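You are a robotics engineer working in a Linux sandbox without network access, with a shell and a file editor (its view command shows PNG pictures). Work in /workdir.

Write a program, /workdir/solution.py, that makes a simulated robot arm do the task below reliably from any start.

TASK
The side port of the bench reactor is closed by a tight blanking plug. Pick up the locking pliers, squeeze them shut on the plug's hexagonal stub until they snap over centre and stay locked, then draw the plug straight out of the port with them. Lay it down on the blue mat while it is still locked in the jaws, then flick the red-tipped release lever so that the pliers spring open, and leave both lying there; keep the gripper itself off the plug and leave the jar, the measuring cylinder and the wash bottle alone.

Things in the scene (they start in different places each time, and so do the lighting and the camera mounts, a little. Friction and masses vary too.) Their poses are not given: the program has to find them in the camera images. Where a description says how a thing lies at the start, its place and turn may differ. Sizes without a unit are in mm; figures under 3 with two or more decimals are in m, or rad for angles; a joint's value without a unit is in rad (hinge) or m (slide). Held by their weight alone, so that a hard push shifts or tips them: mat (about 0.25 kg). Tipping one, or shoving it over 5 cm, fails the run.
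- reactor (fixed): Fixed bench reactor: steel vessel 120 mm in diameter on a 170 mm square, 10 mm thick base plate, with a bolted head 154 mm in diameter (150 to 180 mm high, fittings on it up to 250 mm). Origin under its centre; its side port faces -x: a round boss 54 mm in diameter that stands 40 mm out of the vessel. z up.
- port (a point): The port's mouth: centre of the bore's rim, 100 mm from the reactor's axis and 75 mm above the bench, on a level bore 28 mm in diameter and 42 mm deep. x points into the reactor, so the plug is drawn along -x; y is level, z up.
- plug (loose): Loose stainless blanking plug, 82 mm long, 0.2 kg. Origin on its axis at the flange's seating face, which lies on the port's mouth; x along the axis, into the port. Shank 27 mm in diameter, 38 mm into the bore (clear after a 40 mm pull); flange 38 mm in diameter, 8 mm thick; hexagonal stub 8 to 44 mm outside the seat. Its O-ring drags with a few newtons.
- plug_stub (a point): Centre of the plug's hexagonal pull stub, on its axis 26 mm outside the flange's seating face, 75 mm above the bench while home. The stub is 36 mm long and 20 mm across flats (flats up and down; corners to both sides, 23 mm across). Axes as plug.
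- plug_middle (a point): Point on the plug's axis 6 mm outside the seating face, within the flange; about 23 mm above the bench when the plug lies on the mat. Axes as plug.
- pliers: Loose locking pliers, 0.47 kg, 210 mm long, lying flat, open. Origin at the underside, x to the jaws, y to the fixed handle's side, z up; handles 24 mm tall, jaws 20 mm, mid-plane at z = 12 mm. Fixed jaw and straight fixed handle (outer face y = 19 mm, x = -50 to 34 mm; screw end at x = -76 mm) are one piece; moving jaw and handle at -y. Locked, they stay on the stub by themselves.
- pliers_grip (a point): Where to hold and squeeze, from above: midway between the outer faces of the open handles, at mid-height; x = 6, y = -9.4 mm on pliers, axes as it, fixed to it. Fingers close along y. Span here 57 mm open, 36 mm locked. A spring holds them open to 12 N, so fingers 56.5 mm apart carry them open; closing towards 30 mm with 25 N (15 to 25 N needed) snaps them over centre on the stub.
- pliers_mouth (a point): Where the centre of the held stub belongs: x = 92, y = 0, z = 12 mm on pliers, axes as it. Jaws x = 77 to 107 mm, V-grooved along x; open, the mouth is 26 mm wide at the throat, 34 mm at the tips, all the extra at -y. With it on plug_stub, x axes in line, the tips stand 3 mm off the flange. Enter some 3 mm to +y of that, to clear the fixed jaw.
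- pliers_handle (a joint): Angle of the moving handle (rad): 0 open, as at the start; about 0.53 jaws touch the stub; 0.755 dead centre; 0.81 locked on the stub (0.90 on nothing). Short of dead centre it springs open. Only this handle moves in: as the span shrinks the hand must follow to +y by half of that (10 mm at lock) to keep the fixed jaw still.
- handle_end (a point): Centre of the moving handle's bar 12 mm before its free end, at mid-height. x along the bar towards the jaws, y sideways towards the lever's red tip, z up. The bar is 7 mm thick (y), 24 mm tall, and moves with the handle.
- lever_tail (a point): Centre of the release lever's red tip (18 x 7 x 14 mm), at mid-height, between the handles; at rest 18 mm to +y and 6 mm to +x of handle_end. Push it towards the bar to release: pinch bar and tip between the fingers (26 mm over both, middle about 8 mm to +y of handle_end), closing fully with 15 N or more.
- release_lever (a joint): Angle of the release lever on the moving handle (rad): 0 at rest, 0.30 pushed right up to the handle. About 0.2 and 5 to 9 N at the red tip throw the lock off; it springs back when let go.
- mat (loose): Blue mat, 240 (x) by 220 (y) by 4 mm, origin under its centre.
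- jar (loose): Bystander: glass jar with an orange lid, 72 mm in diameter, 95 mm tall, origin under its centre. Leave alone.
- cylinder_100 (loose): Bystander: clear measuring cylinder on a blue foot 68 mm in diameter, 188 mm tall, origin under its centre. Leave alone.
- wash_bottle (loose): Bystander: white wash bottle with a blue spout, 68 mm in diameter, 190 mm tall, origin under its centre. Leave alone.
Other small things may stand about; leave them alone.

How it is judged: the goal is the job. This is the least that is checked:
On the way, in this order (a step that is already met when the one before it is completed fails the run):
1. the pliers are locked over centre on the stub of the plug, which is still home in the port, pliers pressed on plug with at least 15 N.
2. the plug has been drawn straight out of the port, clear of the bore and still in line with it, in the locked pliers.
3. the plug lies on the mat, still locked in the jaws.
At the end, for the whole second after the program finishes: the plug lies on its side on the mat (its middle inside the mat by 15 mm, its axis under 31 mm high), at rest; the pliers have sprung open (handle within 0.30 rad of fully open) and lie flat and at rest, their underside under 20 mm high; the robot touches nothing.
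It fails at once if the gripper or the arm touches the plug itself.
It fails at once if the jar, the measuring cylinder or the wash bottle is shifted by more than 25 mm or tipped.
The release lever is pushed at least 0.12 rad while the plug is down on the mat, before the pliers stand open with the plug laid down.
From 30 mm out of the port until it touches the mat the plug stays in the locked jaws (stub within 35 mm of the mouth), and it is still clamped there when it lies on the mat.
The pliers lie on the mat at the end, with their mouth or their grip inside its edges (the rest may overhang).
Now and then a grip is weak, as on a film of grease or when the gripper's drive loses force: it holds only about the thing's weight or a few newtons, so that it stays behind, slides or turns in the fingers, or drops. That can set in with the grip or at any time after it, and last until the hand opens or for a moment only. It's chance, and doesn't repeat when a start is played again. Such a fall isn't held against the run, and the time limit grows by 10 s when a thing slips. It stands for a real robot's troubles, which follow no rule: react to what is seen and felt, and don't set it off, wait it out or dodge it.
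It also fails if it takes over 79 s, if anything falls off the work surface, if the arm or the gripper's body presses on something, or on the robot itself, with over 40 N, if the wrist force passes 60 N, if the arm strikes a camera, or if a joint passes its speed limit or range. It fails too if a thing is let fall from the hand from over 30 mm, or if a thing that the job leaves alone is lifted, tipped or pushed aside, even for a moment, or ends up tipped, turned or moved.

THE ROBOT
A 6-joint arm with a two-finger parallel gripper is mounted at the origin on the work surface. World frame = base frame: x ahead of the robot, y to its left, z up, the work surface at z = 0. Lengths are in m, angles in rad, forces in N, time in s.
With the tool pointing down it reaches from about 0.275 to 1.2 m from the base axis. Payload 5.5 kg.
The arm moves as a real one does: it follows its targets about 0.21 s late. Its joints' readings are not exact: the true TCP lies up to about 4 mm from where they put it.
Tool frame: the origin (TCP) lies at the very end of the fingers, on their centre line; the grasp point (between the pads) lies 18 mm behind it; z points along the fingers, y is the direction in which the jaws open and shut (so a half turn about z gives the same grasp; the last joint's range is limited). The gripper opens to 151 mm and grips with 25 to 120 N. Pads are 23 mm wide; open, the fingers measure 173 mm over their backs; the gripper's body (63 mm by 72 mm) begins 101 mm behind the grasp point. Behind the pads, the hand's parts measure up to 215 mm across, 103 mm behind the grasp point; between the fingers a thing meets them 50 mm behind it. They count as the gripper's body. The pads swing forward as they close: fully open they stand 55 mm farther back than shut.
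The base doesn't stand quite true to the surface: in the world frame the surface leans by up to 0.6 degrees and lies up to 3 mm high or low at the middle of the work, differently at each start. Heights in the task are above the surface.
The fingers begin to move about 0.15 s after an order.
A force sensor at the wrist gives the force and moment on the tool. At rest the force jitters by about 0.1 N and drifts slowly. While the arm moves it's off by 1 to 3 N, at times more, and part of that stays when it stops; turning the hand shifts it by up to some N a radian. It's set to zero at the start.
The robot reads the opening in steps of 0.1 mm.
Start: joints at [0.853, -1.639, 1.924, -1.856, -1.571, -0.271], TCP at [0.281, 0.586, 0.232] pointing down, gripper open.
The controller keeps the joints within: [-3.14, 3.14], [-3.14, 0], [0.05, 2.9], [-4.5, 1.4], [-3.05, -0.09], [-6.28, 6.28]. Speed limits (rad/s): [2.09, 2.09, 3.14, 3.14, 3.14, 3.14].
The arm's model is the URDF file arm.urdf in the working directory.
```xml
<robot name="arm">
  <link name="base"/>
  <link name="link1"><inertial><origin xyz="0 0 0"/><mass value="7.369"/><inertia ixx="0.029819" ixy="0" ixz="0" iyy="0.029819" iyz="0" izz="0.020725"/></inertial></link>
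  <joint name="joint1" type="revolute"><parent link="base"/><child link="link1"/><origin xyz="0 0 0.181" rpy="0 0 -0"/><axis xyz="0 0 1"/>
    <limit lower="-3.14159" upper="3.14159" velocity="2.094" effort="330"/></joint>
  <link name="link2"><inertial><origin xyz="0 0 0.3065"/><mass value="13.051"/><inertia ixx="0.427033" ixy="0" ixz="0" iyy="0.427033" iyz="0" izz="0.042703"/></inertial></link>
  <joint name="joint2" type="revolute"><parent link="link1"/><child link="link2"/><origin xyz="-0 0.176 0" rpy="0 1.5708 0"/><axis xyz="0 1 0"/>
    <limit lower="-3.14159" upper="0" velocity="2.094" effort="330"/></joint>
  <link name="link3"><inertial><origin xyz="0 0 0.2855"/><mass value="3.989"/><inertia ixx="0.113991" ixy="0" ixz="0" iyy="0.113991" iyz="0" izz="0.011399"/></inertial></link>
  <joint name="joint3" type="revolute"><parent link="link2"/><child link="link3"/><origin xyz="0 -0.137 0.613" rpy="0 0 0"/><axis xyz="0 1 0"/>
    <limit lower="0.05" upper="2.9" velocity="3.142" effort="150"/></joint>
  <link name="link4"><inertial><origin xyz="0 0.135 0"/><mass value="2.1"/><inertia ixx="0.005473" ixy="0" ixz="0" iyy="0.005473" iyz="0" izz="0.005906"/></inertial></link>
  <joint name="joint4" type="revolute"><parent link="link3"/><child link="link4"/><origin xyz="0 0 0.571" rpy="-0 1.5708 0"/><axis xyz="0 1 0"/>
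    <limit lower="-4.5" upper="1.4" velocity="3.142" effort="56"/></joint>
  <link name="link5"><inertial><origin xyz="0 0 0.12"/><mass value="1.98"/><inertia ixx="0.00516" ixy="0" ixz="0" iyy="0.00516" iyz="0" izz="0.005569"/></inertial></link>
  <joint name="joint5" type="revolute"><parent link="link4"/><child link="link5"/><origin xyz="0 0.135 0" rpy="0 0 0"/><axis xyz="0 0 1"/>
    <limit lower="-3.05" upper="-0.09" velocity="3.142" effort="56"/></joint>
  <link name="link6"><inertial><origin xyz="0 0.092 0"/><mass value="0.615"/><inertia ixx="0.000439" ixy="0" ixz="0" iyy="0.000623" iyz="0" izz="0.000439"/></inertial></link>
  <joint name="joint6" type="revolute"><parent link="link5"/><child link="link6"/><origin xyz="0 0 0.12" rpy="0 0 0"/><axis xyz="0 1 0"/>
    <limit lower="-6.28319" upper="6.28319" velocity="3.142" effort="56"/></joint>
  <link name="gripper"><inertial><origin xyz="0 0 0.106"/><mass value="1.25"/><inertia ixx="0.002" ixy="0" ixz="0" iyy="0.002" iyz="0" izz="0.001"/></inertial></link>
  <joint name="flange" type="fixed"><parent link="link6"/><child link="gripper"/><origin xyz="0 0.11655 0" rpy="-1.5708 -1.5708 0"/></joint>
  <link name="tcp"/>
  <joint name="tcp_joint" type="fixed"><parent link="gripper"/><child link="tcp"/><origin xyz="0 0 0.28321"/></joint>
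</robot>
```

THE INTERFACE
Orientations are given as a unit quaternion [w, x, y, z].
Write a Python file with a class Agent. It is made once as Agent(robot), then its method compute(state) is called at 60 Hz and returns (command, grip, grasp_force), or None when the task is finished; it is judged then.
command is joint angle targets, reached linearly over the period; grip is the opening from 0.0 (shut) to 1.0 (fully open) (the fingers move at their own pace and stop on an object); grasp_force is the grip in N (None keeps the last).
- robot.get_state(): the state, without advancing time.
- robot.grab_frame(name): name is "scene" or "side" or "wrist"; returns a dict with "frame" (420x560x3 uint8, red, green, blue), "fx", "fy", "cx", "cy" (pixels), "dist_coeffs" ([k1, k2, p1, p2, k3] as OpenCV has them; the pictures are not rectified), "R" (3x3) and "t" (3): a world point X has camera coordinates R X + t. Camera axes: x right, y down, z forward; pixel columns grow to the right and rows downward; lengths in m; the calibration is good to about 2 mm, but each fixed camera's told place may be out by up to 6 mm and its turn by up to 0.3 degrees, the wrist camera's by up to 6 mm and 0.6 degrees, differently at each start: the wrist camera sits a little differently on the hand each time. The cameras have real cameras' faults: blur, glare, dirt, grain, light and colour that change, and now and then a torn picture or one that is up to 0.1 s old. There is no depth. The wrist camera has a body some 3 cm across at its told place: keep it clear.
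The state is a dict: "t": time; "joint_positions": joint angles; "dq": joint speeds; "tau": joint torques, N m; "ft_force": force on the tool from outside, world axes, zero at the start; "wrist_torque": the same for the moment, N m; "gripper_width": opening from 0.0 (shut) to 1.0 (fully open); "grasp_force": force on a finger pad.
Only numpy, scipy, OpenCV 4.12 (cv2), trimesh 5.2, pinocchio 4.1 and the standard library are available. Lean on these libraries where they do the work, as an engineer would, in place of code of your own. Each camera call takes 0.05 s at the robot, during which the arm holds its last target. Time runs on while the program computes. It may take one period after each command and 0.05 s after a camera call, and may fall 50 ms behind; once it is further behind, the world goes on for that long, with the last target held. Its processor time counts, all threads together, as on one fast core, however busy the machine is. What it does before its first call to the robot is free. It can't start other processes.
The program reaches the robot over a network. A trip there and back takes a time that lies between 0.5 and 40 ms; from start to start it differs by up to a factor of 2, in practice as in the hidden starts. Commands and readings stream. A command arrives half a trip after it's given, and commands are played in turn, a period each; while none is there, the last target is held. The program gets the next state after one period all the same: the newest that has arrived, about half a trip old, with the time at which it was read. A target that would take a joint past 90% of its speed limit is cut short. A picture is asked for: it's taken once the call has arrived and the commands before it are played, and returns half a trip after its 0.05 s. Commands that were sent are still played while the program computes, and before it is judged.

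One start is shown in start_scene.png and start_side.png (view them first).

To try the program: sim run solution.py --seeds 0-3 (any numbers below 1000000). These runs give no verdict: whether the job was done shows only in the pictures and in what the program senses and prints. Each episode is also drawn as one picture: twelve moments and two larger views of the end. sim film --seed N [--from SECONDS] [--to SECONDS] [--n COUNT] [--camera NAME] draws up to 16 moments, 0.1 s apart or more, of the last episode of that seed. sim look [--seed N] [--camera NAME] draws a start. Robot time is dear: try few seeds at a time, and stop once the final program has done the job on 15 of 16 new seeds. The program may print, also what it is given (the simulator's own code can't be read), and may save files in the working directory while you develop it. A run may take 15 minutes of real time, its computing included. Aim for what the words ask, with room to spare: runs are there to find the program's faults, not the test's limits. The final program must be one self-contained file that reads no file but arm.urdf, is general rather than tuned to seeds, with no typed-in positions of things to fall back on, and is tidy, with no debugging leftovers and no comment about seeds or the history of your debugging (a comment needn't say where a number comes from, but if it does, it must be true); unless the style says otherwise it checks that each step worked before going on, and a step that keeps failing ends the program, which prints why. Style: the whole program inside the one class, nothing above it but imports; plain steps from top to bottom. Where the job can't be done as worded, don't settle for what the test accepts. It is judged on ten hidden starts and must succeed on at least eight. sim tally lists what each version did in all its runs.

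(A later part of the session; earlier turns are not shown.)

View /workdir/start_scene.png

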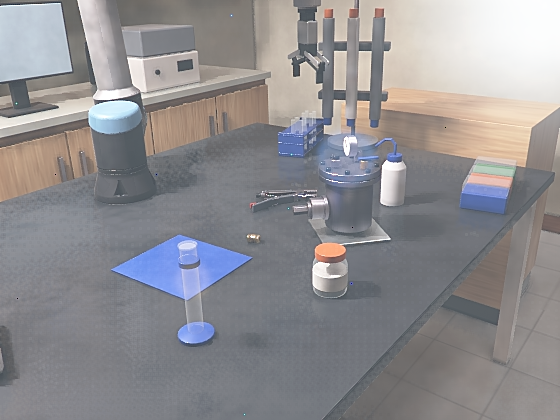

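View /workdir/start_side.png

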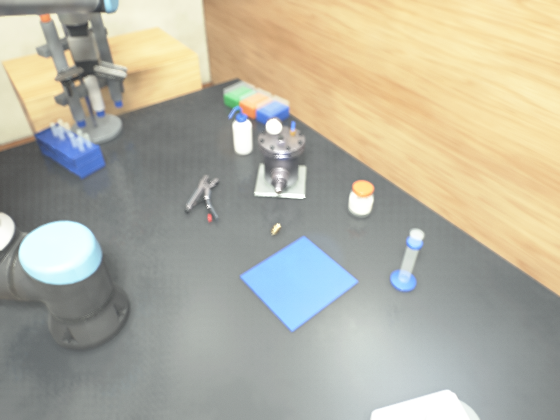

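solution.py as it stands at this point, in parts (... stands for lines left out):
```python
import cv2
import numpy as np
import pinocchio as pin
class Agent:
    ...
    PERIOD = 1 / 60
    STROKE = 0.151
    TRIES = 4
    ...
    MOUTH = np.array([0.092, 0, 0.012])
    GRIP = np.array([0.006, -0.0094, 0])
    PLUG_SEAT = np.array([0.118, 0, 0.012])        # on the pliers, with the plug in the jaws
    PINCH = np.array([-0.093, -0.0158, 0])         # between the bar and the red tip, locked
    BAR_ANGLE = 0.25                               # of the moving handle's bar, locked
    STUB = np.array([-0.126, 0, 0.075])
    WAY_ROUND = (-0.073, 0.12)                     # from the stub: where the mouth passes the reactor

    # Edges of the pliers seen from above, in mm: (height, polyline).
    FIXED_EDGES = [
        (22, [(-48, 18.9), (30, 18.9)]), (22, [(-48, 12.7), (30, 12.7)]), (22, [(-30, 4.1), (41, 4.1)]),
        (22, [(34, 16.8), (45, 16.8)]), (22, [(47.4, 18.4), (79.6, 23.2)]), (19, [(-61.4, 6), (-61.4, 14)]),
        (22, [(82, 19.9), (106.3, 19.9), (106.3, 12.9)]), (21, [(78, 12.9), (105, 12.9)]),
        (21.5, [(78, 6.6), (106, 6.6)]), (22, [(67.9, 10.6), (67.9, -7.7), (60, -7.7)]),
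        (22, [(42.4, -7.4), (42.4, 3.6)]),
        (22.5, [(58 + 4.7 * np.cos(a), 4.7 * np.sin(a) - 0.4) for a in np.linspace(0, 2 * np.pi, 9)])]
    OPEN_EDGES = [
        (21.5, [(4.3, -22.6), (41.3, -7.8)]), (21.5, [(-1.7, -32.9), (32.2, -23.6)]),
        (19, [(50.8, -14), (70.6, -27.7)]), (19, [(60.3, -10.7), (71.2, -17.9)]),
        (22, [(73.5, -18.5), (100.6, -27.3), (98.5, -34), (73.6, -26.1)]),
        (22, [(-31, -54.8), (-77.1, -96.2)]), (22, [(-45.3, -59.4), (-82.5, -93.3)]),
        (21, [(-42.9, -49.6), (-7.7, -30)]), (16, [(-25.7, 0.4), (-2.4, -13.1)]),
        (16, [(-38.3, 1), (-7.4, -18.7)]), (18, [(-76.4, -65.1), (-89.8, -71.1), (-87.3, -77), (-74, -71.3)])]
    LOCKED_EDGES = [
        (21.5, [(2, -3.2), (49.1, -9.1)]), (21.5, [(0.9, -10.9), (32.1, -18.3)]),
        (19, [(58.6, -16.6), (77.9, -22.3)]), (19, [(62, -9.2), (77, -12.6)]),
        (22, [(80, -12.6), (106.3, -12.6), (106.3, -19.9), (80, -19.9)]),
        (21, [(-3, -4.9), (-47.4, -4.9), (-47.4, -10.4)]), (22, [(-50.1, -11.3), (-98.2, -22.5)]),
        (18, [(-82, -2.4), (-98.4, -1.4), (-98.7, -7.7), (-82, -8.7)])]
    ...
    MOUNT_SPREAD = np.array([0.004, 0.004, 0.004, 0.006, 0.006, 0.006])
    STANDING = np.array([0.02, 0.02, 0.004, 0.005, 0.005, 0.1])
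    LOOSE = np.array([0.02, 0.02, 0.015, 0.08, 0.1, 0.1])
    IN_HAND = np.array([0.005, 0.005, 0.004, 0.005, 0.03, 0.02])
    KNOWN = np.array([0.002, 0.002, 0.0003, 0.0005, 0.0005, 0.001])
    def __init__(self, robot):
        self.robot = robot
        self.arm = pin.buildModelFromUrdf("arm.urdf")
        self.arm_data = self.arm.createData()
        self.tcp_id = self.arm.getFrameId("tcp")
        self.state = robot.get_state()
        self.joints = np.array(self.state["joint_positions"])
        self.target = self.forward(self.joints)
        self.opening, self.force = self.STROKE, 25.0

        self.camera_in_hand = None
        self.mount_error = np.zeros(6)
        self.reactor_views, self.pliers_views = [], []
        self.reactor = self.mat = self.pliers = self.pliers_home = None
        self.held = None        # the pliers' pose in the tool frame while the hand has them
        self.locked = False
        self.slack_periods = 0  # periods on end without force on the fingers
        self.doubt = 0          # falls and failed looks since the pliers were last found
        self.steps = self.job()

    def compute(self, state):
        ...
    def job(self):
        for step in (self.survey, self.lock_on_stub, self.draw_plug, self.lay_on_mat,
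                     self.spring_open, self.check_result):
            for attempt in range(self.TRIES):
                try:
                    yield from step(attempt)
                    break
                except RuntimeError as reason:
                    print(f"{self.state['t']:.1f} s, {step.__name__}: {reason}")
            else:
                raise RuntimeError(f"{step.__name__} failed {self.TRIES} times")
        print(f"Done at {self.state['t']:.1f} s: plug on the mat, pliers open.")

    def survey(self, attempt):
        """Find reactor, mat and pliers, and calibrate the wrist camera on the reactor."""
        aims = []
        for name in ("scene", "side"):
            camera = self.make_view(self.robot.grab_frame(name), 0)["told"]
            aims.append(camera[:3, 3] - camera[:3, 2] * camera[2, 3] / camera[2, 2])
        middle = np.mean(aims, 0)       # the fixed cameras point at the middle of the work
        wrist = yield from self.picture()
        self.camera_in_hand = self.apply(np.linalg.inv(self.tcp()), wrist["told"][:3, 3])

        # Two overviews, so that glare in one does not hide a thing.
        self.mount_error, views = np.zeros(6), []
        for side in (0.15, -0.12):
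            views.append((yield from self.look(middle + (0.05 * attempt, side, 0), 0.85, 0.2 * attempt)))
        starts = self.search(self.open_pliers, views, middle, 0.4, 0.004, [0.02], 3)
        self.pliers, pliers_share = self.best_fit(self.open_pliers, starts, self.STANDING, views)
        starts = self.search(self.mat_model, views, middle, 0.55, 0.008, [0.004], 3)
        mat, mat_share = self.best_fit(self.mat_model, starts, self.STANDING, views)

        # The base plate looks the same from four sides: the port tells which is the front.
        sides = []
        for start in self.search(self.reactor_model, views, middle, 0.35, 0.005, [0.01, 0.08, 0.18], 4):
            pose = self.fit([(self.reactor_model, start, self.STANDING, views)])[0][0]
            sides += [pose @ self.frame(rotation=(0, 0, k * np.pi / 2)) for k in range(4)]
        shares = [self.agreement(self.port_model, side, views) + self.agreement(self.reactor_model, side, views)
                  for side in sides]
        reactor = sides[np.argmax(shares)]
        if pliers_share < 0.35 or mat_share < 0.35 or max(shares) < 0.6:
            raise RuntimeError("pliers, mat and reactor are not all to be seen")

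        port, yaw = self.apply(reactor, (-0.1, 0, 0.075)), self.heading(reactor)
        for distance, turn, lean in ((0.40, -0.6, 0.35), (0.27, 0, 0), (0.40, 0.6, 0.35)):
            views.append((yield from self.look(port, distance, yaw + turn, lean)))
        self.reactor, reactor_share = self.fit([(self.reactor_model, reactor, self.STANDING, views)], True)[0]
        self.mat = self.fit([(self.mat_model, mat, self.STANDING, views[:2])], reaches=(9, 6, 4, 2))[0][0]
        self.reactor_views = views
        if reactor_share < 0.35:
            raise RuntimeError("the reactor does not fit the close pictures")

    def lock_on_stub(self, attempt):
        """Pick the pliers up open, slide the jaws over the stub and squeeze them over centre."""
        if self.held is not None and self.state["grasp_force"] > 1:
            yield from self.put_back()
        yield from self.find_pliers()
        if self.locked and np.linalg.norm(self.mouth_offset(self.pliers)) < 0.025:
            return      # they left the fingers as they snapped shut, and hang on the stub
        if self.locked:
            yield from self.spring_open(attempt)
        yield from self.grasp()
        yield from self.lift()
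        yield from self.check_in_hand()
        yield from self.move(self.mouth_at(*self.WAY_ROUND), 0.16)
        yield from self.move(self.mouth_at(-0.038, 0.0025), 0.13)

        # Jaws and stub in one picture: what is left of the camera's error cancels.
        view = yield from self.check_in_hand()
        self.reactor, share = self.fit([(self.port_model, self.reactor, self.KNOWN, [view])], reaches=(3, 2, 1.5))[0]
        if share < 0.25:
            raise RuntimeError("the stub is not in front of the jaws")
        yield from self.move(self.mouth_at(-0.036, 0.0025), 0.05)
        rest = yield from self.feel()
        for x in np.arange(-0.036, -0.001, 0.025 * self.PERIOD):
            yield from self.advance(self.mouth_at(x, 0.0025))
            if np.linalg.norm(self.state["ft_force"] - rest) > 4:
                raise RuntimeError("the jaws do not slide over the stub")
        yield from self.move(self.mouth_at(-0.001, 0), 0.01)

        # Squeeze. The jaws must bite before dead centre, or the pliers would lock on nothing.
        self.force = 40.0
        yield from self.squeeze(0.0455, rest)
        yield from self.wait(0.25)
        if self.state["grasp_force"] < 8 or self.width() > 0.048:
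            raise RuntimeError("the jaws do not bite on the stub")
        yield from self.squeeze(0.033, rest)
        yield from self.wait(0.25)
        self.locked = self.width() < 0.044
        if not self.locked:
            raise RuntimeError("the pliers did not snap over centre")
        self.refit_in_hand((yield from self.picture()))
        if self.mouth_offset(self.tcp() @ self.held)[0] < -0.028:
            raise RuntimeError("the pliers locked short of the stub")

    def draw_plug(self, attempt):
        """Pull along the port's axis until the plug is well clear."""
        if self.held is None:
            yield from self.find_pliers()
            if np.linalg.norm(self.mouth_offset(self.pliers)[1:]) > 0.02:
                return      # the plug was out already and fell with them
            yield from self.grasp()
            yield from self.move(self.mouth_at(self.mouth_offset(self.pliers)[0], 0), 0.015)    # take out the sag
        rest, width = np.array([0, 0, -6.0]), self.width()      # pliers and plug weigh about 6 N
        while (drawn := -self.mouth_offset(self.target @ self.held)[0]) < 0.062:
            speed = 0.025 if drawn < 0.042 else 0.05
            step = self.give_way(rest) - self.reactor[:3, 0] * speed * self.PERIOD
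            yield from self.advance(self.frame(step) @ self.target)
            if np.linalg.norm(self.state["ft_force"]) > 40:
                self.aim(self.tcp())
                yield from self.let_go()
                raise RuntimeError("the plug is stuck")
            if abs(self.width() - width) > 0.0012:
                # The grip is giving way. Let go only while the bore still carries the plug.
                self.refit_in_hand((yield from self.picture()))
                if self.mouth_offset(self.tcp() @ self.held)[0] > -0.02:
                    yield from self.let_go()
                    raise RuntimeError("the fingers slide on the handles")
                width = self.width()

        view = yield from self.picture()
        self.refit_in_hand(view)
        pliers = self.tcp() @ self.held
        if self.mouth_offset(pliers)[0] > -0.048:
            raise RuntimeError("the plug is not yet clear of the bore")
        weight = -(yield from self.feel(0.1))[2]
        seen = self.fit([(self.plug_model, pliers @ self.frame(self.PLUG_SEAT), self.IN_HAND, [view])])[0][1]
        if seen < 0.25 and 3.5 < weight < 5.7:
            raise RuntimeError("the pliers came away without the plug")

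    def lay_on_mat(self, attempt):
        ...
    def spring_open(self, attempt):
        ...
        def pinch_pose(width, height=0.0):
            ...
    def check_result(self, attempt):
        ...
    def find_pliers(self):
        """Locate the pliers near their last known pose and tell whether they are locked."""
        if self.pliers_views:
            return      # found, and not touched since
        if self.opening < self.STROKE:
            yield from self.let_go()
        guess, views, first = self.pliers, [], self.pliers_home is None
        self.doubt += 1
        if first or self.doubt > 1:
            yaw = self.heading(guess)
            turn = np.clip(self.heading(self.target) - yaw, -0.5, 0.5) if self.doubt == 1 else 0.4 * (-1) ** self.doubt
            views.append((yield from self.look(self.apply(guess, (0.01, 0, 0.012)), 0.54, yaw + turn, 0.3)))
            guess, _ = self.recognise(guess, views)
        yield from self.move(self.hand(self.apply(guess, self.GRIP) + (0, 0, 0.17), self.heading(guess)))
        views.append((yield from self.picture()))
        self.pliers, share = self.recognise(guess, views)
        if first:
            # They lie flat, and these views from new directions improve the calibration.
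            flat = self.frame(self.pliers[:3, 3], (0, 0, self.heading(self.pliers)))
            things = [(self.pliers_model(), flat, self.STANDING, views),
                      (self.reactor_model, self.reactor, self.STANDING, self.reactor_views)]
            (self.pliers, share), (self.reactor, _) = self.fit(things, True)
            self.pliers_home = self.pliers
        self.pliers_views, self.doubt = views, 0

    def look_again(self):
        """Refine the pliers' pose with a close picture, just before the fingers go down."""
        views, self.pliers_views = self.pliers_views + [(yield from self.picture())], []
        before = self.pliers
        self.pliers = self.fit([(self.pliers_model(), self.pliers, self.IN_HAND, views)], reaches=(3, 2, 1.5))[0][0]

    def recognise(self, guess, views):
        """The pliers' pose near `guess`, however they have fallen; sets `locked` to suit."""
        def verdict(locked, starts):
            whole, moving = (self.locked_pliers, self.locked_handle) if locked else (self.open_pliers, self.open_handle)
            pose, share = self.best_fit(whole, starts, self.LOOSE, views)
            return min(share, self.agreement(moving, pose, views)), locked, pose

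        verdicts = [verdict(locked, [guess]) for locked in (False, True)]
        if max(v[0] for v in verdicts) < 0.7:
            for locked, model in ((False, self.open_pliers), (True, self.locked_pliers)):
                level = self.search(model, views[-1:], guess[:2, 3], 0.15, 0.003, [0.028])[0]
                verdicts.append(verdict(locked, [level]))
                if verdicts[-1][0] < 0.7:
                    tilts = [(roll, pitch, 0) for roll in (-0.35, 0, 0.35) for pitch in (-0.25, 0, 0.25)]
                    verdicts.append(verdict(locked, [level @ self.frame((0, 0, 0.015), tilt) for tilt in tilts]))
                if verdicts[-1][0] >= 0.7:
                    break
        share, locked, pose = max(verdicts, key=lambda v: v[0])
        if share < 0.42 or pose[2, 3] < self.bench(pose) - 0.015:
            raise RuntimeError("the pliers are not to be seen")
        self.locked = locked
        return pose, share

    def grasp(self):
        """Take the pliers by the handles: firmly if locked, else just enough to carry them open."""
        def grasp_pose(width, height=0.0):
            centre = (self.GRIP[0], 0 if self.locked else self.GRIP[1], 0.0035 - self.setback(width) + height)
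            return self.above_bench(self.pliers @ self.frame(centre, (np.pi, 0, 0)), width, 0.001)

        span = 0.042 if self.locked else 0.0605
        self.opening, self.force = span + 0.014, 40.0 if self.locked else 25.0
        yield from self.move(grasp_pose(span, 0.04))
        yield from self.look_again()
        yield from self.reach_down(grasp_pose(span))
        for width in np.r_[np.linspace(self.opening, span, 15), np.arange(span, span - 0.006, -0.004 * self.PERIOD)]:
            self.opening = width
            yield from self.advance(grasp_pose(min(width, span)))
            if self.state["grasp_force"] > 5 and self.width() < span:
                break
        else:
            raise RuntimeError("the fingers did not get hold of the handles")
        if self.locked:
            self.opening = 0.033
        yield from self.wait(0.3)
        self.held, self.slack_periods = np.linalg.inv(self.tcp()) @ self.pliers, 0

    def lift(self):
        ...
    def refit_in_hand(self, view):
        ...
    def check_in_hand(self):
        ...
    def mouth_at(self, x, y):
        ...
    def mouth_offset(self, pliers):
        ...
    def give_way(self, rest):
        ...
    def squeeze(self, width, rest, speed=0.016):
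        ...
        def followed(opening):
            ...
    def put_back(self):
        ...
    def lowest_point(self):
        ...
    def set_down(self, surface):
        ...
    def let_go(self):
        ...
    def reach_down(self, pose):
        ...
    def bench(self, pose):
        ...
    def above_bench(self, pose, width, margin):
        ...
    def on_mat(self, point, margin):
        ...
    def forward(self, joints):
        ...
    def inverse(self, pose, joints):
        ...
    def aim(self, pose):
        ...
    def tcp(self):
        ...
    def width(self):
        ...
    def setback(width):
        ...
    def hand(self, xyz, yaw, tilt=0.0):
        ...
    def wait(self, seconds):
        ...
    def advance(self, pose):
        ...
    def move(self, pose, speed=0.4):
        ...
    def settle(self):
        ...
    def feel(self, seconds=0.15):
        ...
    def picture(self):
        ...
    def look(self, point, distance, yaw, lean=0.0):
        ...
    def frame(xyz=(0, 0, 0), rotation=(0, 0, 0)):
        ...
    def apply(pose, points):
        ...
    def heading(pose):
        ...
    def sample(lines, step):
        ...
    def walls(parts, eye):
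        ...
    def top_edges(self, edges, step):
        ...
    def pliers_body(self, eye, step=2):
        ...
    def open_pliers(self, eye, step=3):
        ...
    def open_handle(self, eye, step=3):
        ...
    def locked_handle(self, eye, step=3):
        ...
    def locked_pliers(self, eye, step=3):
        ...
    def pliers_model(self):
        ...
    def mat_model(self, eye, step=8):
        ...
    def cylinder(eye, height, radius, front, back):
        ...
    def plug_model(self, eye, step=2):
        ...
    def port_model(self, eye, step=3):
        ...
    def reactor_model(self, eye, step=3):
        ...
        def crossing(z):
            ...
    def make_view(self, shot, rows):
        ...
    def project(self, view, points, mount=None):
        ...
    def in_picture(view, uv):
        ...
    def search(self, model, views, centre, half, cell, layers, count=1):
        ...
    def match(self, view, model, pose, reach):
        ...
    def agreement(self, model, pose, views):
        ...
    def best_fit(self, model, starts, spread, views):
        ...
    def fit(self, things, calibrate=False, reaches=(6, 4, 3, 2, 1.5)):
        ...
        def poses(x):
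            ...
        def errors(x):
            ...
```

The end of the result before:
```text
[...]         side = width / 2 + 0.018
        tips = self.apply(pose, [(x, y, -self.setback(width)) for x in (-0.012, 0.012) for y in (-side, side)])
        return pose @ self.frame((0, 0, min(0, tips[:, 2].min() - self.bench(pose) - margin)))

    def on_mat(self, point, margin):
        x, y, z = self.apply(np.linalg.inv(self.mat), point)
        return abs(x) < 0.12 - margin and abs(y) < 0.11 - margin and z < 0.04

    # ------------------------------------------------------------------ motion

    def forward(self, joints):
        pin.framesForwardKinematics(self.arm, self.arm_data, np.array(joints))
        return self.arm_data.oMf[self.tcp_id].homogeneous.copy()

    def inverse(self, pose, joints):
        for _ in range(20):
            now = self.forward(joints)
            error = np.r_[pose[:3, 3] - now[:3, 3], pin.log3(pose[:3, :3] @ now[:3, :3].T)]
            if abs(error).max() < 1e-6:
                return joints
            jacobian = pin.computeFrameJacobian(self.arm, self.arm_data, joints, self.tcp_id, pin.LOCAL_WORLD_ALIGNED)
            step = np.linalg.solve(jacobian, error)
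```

```bash
cd /workdir; python3 - <<'E'
def rep(a,b,n=1):
    global j
    assert j.count(a)==n,(j.count(a),a)
    j=j.replace(a,b)
j=open('solution.py').read()
rep("(self, attempt):","(self):",6)
rep('''            for attempt in range(self.TRIES):
                try:
                    yield from step(attempt)''','''            for attempt in range(self.TRIES):
                self.attempt = attempt
                try:
                    yield from step()''')
rep('''        # Two overviews, so that glare in one does not hide a thing.
''','''        # Two overviews, so that glare in one does not hide a thing; new ones on each attempt.
''')
rep("(0.05 * attempt, side, 0), 0.85, 0.2 * attempt)","(0.05 * self.attempt, side, 0), 0.85, 0.2 * self.attempt)")
rep("self.spring_open(attempt)","self.spring_open()      # they locked on nothing")
rep("        self.steps = self.job()","        self.attempt = 0\n        self.steps = self.job()")
rep("guess, _ = self.recognise","guess = self.recognise")
rep("self.pliers, share = self.recognise","self.pliers = self.recognise")
rep("(self.pliers, share), (self.reactor, _)","(self.pliers, _), (self.reactor, _)")
rep("        self.locked = locked\n        return pose, share","        self.locked = locked\n        return pose")
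rep("        before = self.pliers\n","")
rep('''    # Edges of the pliers seen''','''    # Finger openings while squeezing on the stub.
    BITE = 0.0455           # the handles push back hardest here, short of dead centre
    SNAPPED = 0.044         # fingers that come to rest below this have locked the pliers
    SHUT = 0.033            # ordered to hold the locked pliers firmly

    # Edges of the pliers seen''')
rep("self.squeeze(0.0455, rest)","self.squeeze(self.BITE, rest)")
rep("self.width() > 0.048:","self.width() > self.BITE + 0.0025:")
rep("self.squeeze(0.033, rest)","self.squeeze(self.SHUT, rest)")
rep("self.width() < 0.044","self.width() < self.SNAPPED")
rep("self.opening = 0.033","self.opening = self.SHUT")
rep("        weight = -(yield from self.feel(0.1))[2]\n","        weight = -(yield from self.feel(0.1))[2]        # the pliers alone weigh 4.6 N\n")
rep('''        self.reactor, reactor_share = self.fit([(self.reactor_model, reactor, self.STANDING, views)], True)[0]''','''        self.reactor, reactor_share = self.fit([(self.reactor_model, reactor, self.STANDING, views)], calibrate=True)[0]''')
rep("self.fit(things, True)","self.fit(things, calibrate=True)")
rep('''        port, yaw = self.apply(reactor''','''        # Close views of the port from three directions fix both the reactor and the camera's mount.
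        port, yaw = self.apply(reactor''')
open('solution.py','w').write(j)
E
awk 'length>120{print FNR": "length}' solution.py; grep -n "note\|pickle\|seed" solution.py; sed -n '530,$p' solution.py; sim run solution.py --seeds 100-107
```

```text

    def aim(self, pose):
        self.joints, self.target = self.inverse(pose, self.joints), pose.copy()

    def tcp(self):
        return self.forward(self.state["joint_positions"])

    def width(self):
        return self.state["gripper_width"] * self.STROKE

    @staticmethod
    def setback(width):
        """How far the fingertips stand behind the TCP: they swing on arcs of about 80 mm."""
        return 0.08 - np.sqrt(0.08 ** 2 - (width / 2) ** 2)

    def hand(self, xyz, yaw, tilt=0.0):
        """The tool pointing down with its x axis at `yaw`, the fingers tilted towards x."""
        return self.frame(xyz, (0, 0, yaw)) @ self.frame(rotation=(np.pi, 0, 0)) @ self.frame(rotation=(0, tilt, 0))

    def wait(self, seconds):
        for _ in range(round(seconds / self.PERIOD)):
            yield

    def advance(self, pose):
        """One period of motion, watching that held pliers are still between the fingers."""
        self.aim(pose)
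        yield
        if self.held is not None:
            self.slack_periods = self.slack_periods + 1 if self.state["grasp_force"] < 0.5 else 0
            if self.slack_periods > 6:
                self.pliers, self.held, self.doubt = self.tcp() @ self.held, None, 1
                raise RuntimeError("the pliers have slipped out of the fingers")

    def move(self, pose, speed=0.4):
        """A smooth straight move at a mean `speed`."""
        start = self.target
        shift, turn = pose[:3, 3] - start[:3, 3], pin.log3(pose[:3, :3] @ start[:3, :3].T)
        swing = abs(self.inverse(pose, self.joints) - self.joints) / self.arm.velocityLimit
        distance = np.linalg.norm(shift)
        seconds = max(0.2, distance / speed, 1.6 * np.sqrt(distance), 2.8 * swing.max())
        for u in np.linspace(0, 1, int(seconds / self.PERIOD) + 1)[1:]:
            s = u ** 3 * (10 - 15 * u + 6 * u * u)
            now = self.frame(start[:3, 3] + s * shift, s * turn)
            now[:3, :3] = now[:3, :3] @ start[:3, :3]
            yield from self.advance(now)

    def settle(self):
        """Wait until the arm has caught up with its target."""
        for _ in range(40):
            if abs(self.state["joint_positions"] - self.joints).max() < 1e-3:
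                return
            yield

    def feel(self, seconds=0.15):
        """The mean force on the tool."""
        forces = []
        for _ in self.wait(seconds):
            yield
            forces.append(self.state["ft_force"])
        return np.mean(forces, 0)

    def picture(self):
        yield from self.settle()
        yield from self.wait(0.1)
        return self.make_view(self.robot.grab_frame("wrist"), 245 if self.width() > 0.12 else 210)

    def look(self, point, distance, yaw, lean=0.0):
        """Photograph `point` from `distance` away, along a ray `lean` off the vertical."""
        ray = np.array([np.sin(lean) * np.cos(yaw), np.sin(lean) * np.sin(yaw), -np.cos(lean)])
        pose = self.hand((0, 0, 0), yaw, lean + 0.1)
        pose[:3, 3] = point - distance * ray - pose[:3, :3] @ self.camera_in_hand
        yield from self.move(pose)
        return (yield from self.picture())

    # ------------------------------------------------------------------ geometry

    @staticmethod
    def frame(xyz=(0, 0, 0), rotation=(0, 0, 0)):
        pose = np.eye(4)
        pose[:3, :3] = pin.exp3(np.array(rotation, float))
        pose[:3, 3] = xyz
        return pose

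    @staticmethod
    def apply(pose, points):
        return np.asarray(points) @ pose[:3, :3].T + pose[:3, 3]

    @staticmethod
    def heading(pose):
        return np.arctan2(pose[1, 0], pose[0, 0])

    # ------------------------------------------------------------------ edge models
    # A model gives the points (m) and directions of the edges that show from `eye`.

    @staticmethod
    def sample(lines, step):
        """Points every `step` mm along polylines given in mm."""
        points, directions = [], []
        for line in lines:
            line = np.array(line, float)
            for a, b in zip(line[:-1], line[1:]):
                length = np.linalg.norm(b - a)
                n = max(1, round(length / step))
                points.append(a + np.outer((np.arange(n) + 0.5) / n, b - a))
                directions.append(np.tile((b - a) / length, (n, 1)))
        return np.vstack(points) / 1000, np.vstack(directions)

    @staticmethod
    def walls(parts, eye):
        """Outline of upright walls: the foot of those that face the eye, else their top."""
        lines = []
        for low, high, outline in parts:
            for (ax, ay), (bx, by) in zip(outline[:-1], outline[1:]):
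                facing = (bx - ax) * (eye[1] * 1000 - ay) > (by - ay) * (eye[0] * 1000 - ax)
                z = low if facing else high
                lines.append([(ax, ay, z), (bx, by, z)])
        return lines

    def top_edges(self, edges, step):
        return self.sample([[(x, y, z) for x, y in line] for z, line in edges], step)

    def pliers_body(self, eye, step=2):
        return self.top_edges(self.FIXED_EDGES, step)

    def open_pliers(self, eye, step=3):
        return self.top_edges(self.FIXED_EDGES + self.OPEN_EDGES, step)

    def open_handle(self, eye, step=3):
        return self.top_edges(self.OPEN_EDGES, step)

    def locked_handle(self, eye, step=3):
        return self.top_edges(self.LOCKED_EDGES, step)

    def locked_pliers(self, eye, step=3):
        return self.top_edges(self.FIXED_EDGES + self.LOCKED_EDGES, step)

    def pliers_model(self):
        return self.locked_pliers if self.locked else self.open_pliers

    def mat_model(self, eye, step=8):
        corners = [(-120, -110), (-120, 110), (120, 110), (120, -110), (-120, -110)]
        return self.sample(self.walls([(2, 4, corners)], eye), max(step, 8))

    @staticmethod
    def cylinder(eye, height, radius, front, back):
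        """The sides and the front rim of a cylinder that lies along x."""
        _, ey, ez = eye * 1000 - (0, 0, height)
        half = np.arccos(radius / np.hypot(ey, ez))
        a = np.arctan2(ez, ey) + half * np.r_[-1, np.linspace(-0.9, 0.9, 9), 1]
        rim = np.c_[np.full(len(a), front), radius * np.cos(a), height + radius * np.sin(a)]
        return [rim[1:-1]] + [[side, (back, *side[1:])] for side in rim[[0, -1]]]

    def plug_model(self, eye, step=2):
        """Flange, shank, O-ring and the stub's end, in the plug's frame."""
        rims = [self.cylinder(eye, 0, radius, x, 0)[0] for radius, x in ((19, 0), (13.5, 10.3), (13.5, 14), (10, -44))]
        return self.sample(rims + self.cylinder(eye, 0, 19, -8, 0) + self.cylinder(eye, 0, 13.5, 38, 2), step)

    def port_model(self, eye, step=3):
        """Stub, flange and boss, in the reactor's frame."""
        stub = [[(-144, y, z), (-110, y, z)] for y, z in ((-11.55, 75), (-5.77, 85), (5.77, 85), (11.55, 75))]
        end = 85 if eye[0] > -0.144 else 65
        stub.append([(-144, -5.77, end), (-144, 5.77, end)])
        return self.sample(stub + self.cylinder(eye, 75, 19, -108, -101) + self.cylinder(eye, 75, 27, -100, -76),
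                           0.7 * step)

    def reactor_model(self, eye, step=3):
        a = np.linspace(0, 2 * np.pi, 49)
        head = np.c_[77 * np.cos(a), 77 * np.sin(a), np.full(49, 180)]
        plate = self.walls([(0, 10, [(-85, -85), (-85, 85), (85, 85), (85, -85), (-85, -85)])], eye)
        parts = self.sample([head] + plate, max(step, 7)), self.port_model(eye, step)
        points, directions = (np.vstack(both) for both in zip(*parts))

        def crossing(z):
            return points + (eye - points) * ((z - points[:, 2:]) / (eye[2] - points[:, 2:]))

        seen = (points[:, 2] > 0.02) | (crossing(0.075)[:, 0] > 0) | (abs(crossing(0.075)[:, 1]) > 0.03)
        for z, radius in ((0.08, 0.061), (0.15, 0.079), (0.179, 0.079)):
            seen &= (points[:, 2] > z) | (np.linalg.norm(crossing(z)[:, :2], axis=1) > radius)
        return points[seen], directions[seen]

    # ------------------------------------------------------------------ vision

    def make_view(self, shot, rows):
        """A picture ready for use; from row `rows` down the fingers are in the way."""
        told = np.eye(4)
        told[:3, :3], told[:3, 3] = shot["R"].T, -shot["R"].T @ shot["t"]
        image = cv2.GaussianBlur(shot["frame"].astype(np.float32), (0, 0), 0.7)
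        return dict(shot, told=told, image=image, rows=rows)

    def project(self, view, points, mount=None):
        mount = self.mount_error if mount is None else mount
        camera = view["told"] @ self.frame(mount[:3], mount[3:])
        local = (points - camera[:3, 3]) @ camera[:3, :3]
        x, y = (np.clip(local[..., i] / local[..., 2], -1.1, 1.1) for i in (0, 1))
        k1, k2, p1, p2, k3 = view["dist_coeffs"]
        r2 = x * x + y * y
        radial = 1 + r2 * (k1 + r2 * (k2 + r2 * k3))
        u = x * radial + 2 * p1 * x * y + p2 * (r2 + 2 * x * x)
        v = y * radial + 2 * p2 * x * y + p1 * (r2 + 2 * y * y)
        return np.stack([u * view["fx"] + view["cx"], v * view["fy"] + view["cy"]], -1)

    @staticmethod
    def in_picture(view, uv):
        u, v = uv[..., 0], uv[..., 1]
        return (u > 2) & (u < view["image"].shape[1] - 3) & (v > 2) & (v < view["rows"])

    def search(self, model, views, centre, half, cell, layers, count=1):
        """Try every place and turn on a grid. Returns level poses at the `count` best places."""
        points, directions = model(np.array([0, 0, 5.0]), cell * 2000)
        pad = int(np.hypot(points[:, 0], points[:, 1]).max() / cell) + 2
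        n = 2 * int(half / cell) + 1
        axis = (np.arange(n + 2 * pad) - pad - n // 2) * cell
        xs, ys = np.meshgrid(centre[0] + axis, centre[1] + axis)

        # Edge evidence in plan view, for each height and eight edge directions.
        maps = np.zeros((len(layers), 8, *xs.shape), np.float32)
        for view in views:
            blur = max(0.3, 0.4 * cell * view["fx"] / view["told"][2, 3])
            image = cv2.GaussianBlur(view["image"], (0, 0), blur)
            for layer, z in enumerate(layers):
                uv = self.project(view, np.stack([xs, ys, np.full_like(xs, z)], -1)).astype(np.float32)
                plan = cv2.remap(image, uv, None, cv2.INTER_LINEAR, borderMode=cv2.BORDER_REPLICATE)
                gx, gy = cv2.Sobel(plan, -1, 1, 0, scale=1 / 8), cv2.Sobel(plan, -1, 0, 1, scale=1 / 8)
                cos2, sin2 = (gy * gy - gx * gx).mean(2), (-2 * gx * gy).mean(2)
                energy = np.hypot(cos2, sin2) + 1e-6
                strength = energy / (energy + 25) * self.in_picture(view, uv)
                for k, a in enumerate(np.arange(8, dtype=np.float32) * np.pi / 4):
                    along = np.maximum((cos2 * np.cos(a) + sin2 * np.sin(a)) / energy, 0)
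                    maps[layer, k] += cv2.GaussianBlur(strength * (along ** 2 - 0.25), (0, 0), 0.8)

        point_layers = abs(points[:, 2:] - np.array(layers)).argmin(1)
        angles = np.arctan2(directions[:, 1], directions[:, 0])
        scores, yaws = np.full((n, n), -np.inf, np.float32), np.zeros((n, n))
        for yaw in np.arange(0, 2 * np.pi, 1.6 / pad):
            cells = np.rint(self.apply(self.frame(rotation=(0, 0, yaw)), points)[:, :2] / cell).astype(int) + pad
            bins = np.rint((angles + yaw) * 8 / np.pi).astype(int) % 8
            total = np.zeros((n, n), np.float32)
            for (j, i), layer, k in zip(cells, point_layers, bins):
                total += maps[layer, k, i:i + n, j:j + n]
            yaws[total > scores] = yaw
            scores = np.maximum(scores, total)
        poses = []
        for _ in range(count):
            j, i = cv2.minMaxLoc(scores)[3]
            poses.append(self.frame((xs[i + pad, j + pad], ys[i + pad, j + pad], 0), (0, 0, yaws[i, j])))
            cv2.circle(scores, (j, i), pad // 3, -1e9, -1)
        return poses

    def match(self, view, model, pose, reach):
        """For each model point, the picture's edge within about `reach` pixels across it.

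        Returns the points, the edge pixels, their normals towards the brighter side, and weights.
        """
        points, directions = model(self.apply(np.linalg.inv(pose), view["told"][:3, 3]))
        uv = self.project(view, self.apply(pose, points))
        along = self.project(view, self.apply(pose, points + 1e-3 * directions)) - uv
        seen = self.in_picture(view, uv)
        points, uv, along = points[seen], uv[seen], along[seen]
        if not len(points):
            return points, uv, along, np.zeros(0)
        along /= np.linalg.norm(along, axis=1, keepdims=True)
        across = along[:, ::-1] * (1, -1)
        offsets = np.arange(-reach - 1, reach + 1.01, 0.25)
        line = uv[:, None] + offsets[:, None] * across[:, None]
        strip = sum(cv2.remap(view["image"], (line + side * along[:, None]).astype(np.float32), None,
                              cv2.INTER_CUBIC, borderMode=cv2.BORDER_REPLICATE) for side in (-1, 0, 1)) / 3
        rise = strip[:, 4:] - strip[:, :-4]
        slope = np.sqrt((rise ** 2).mean(2))
        before, here, after, offsets = slope[:, :-2], slope[:, 1:-1], slope[:, 2:], offsets[3:-3]
        peaks = here * (here >= before) * (here > after)
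        pick = np.arange(len(points)), (peaks * np.exp(-(offsets / reach) ** 2)).argmax(1)
        bend = np.minimum(before[pick] - 2 * here[pick] + after[pick], -1e-6)
        shift = offsets[pick[1]] + 0.125 * np.clip((before[pick] - after[pick]) / bend, -1, 1)
        brighter = across * np.sign(rise[:, 1:-1][pick].sum(1))[:, None]
        return points, uv + shift[:, None] * across, brighter, peaks[pick] ** 2 / (peaks[pick] ** 2 + 36)

    def agreement(self, model, pose, views):
        return self.fit([(model, pose, self.KNOWN, views)], reaches=(2, 1.5))[0][1]

    def best_fit(self, model, starts, spread, views):
        return max((self.fit([(model, start, spread, views)])[0] for start in starts), key=lambda fit: fit[1])

    def fit(self, things, calibrate=False, reaches=(6, 4, 3, 2, 1.5)):
        """Robust least squares of things (model, pose, spread of the pose, views) on edges.

        With `calibrate` the camera's mount is solved for as well. Returns for each thing its
        pose and the share of its edges that were found in place.
        """
        # Unknowns: how far bright areas bloom (pixels), each pose's change, the mount's error.
        x = np.r_[np.zeros(1 + 6 * len(things)), self.mount_error]
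        free = len(x) if calibrate else len(x) - 6
        prior = np.concatenate([[0.5]] + [thing[2] for thing in things] + [self.MOUNT_SPREAD])[:free] ** -2.0

        def poses(x):
            return [thing[1] @ self.frame(d[:3], d[3:]) for thing, d in zip(things, x[1:].reshape(-1, 6))]

        def errors(x):
            now = poses(x)
            return np.concatenate([((self.project(view, self.apply(now[i], points), x[-6:]) - uv) * normals).sum(1)
                                   for i, view, points, uv, normals, _ in matches]) - x[0]

        for turn, reach in enumerate((12, 3, 2, 1.5) if calibrate else reaches):
            matches = []
            for i, ((model, _, spread, views), pose) in enumerate(zip(things, poses(x))):
                for view in views:
                    if calibrate and turn == 0:
                        # The views still disagree by the mount's error: match each on its own.
                        alone = self.fit([(model, pose, spread, [view])], reaches=(9, 6, 4, 2))[0][0]
                        matches.append((i, view, *self.match(view, model, alone, 2)))
                    else:
                        matches.append((i, view, *self.match(view, model, pose, reach)))
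            weights = np.concatenate([m[5] for m in matches])
            error = errors(x)
            jacobian = np.array([(errors(x + 1e-5 * u) - error) / 1e-5 for u in np.eye(len(x))[:free]]).T
            step = np.zeros(free)
            for _ in range(6):
                w = weights / (1 + ((error + jacobian @ step) / (0.3 * reach)) ** 2) / 4
                step = -np.linalg.solve(jacobian.T @ (w[:, None] * jacobian) + np.diag(prior),
                                        jacobian.T @ (w * error) + prior * x[:free])
            x[:free] += step
            self.mount_error = x[-6:].copy()
        found = weights * (abs(errors(x)) < 0.7)
        owners = np.concatenate([np.full(len(m[5]), m[0]) for m in matches])
        return [(pose, found[owners == i].sum() / max(20, (owners == i).sum())) for i, pose in enumerate(poses(x))]
seed 100: ran (43.94 s, 1.67 s of it while the program computed)
  peaks (forces smoothed over 0.04 s; joint_speed as a share of its limit): {'wrist_N': 10.82, 'joint_speed': 0.63}
  printed:
    Done at 42.6 s: plug on the mat, pliers open.
seed 101: ran (44.57 s, 1.16 s of it while the program computed)
  peaks (forces smoothed over 0.04 s; joint_speed as a share of its limit): {'wrist_N': 13.08, 'joint_speed': 0.61}
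  printed:
    Done at 43.2 s: plug on the mat, pliers open.
seed 102: ran (44.98 s, 1.53 s of it while the program computed)
  peaks (forces smoothed over 0.04 s; joint_speed as a share of its limit): {'wrist_N': 11.3, 'joint_speed': 0.63}
  printed:
    Done at 43.6 s: plug on the mat, pliers open.
seed 103: ran (44.37 s, 1.19 s of it while the program computed)
  peaks (forces smoothed over 0.04 s; joint_speed as a share of its limit): {'wrist_N': 9.87, 'joint_speed': 0.61}
  printed:
    Done at 43.0 s: plug on the mat, pliers open.
seed 104: ran (44.83 s, 1.04 s of it while the program computed)
  peaks (forces smoothed over 0.04 s; joint_speed as a share of its limit): {'wrist_N': 12.75, 'joint_speed': 0.61}
  printed:
    Done at 43.4 s: plug on the mat, pliers open.
seed 105: ran (43.83 s, 1.17 s of it while the program computed)
  peaks (forces smoothed over 0.04 s; joint_speed as a share of its limit): {'wrist_N': 11.37, 'joint_speed': 0.62}
  printed:
    Done at 42.4 s: plug on the mat, pliers open.
seed 106: ran (44.36 s, 1.02 s of it while the program computed)
  peaks (forces smoothed over 0.04 s; joint_speed as a share of its limit): {'wrist_N': 10.41, 'joint_speed': 0.62}
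  printed:
    Done at 43.0 s: plug on the mat, pliers open.
seed 107: ran (45.2 s, 1.59 s of it while the program computed)
  peaks (forces smoothed over 0.04 s; joint_speed as a share of its limit): {'wrist_N': 12.59, 'joint_speed': 0.61}
  printed:
    Done at 43.8 s: plug on the mat, pliers open.
seed 100 drawn, picture: /workdir/pics/film_37_100.png
seed 101 drawn, picture: /workdir/pics/film_37_101.png
seed 102 drawn, picture: /workdir/pics/film_37_102.png
seed 103 drawn, picture: /workdir/pics/film_37_103.png
seed 104 drawn, picture: /workdir/pics/film_37_104.png
seed 105 drawn, picture: /workdir/pics/film_37_105.png
seed 106 drawn, picture: /workdir/pics/film_37_106.png
seed 107 drawn, picture: /workdir/pics/film_37_107.png
8 run
```

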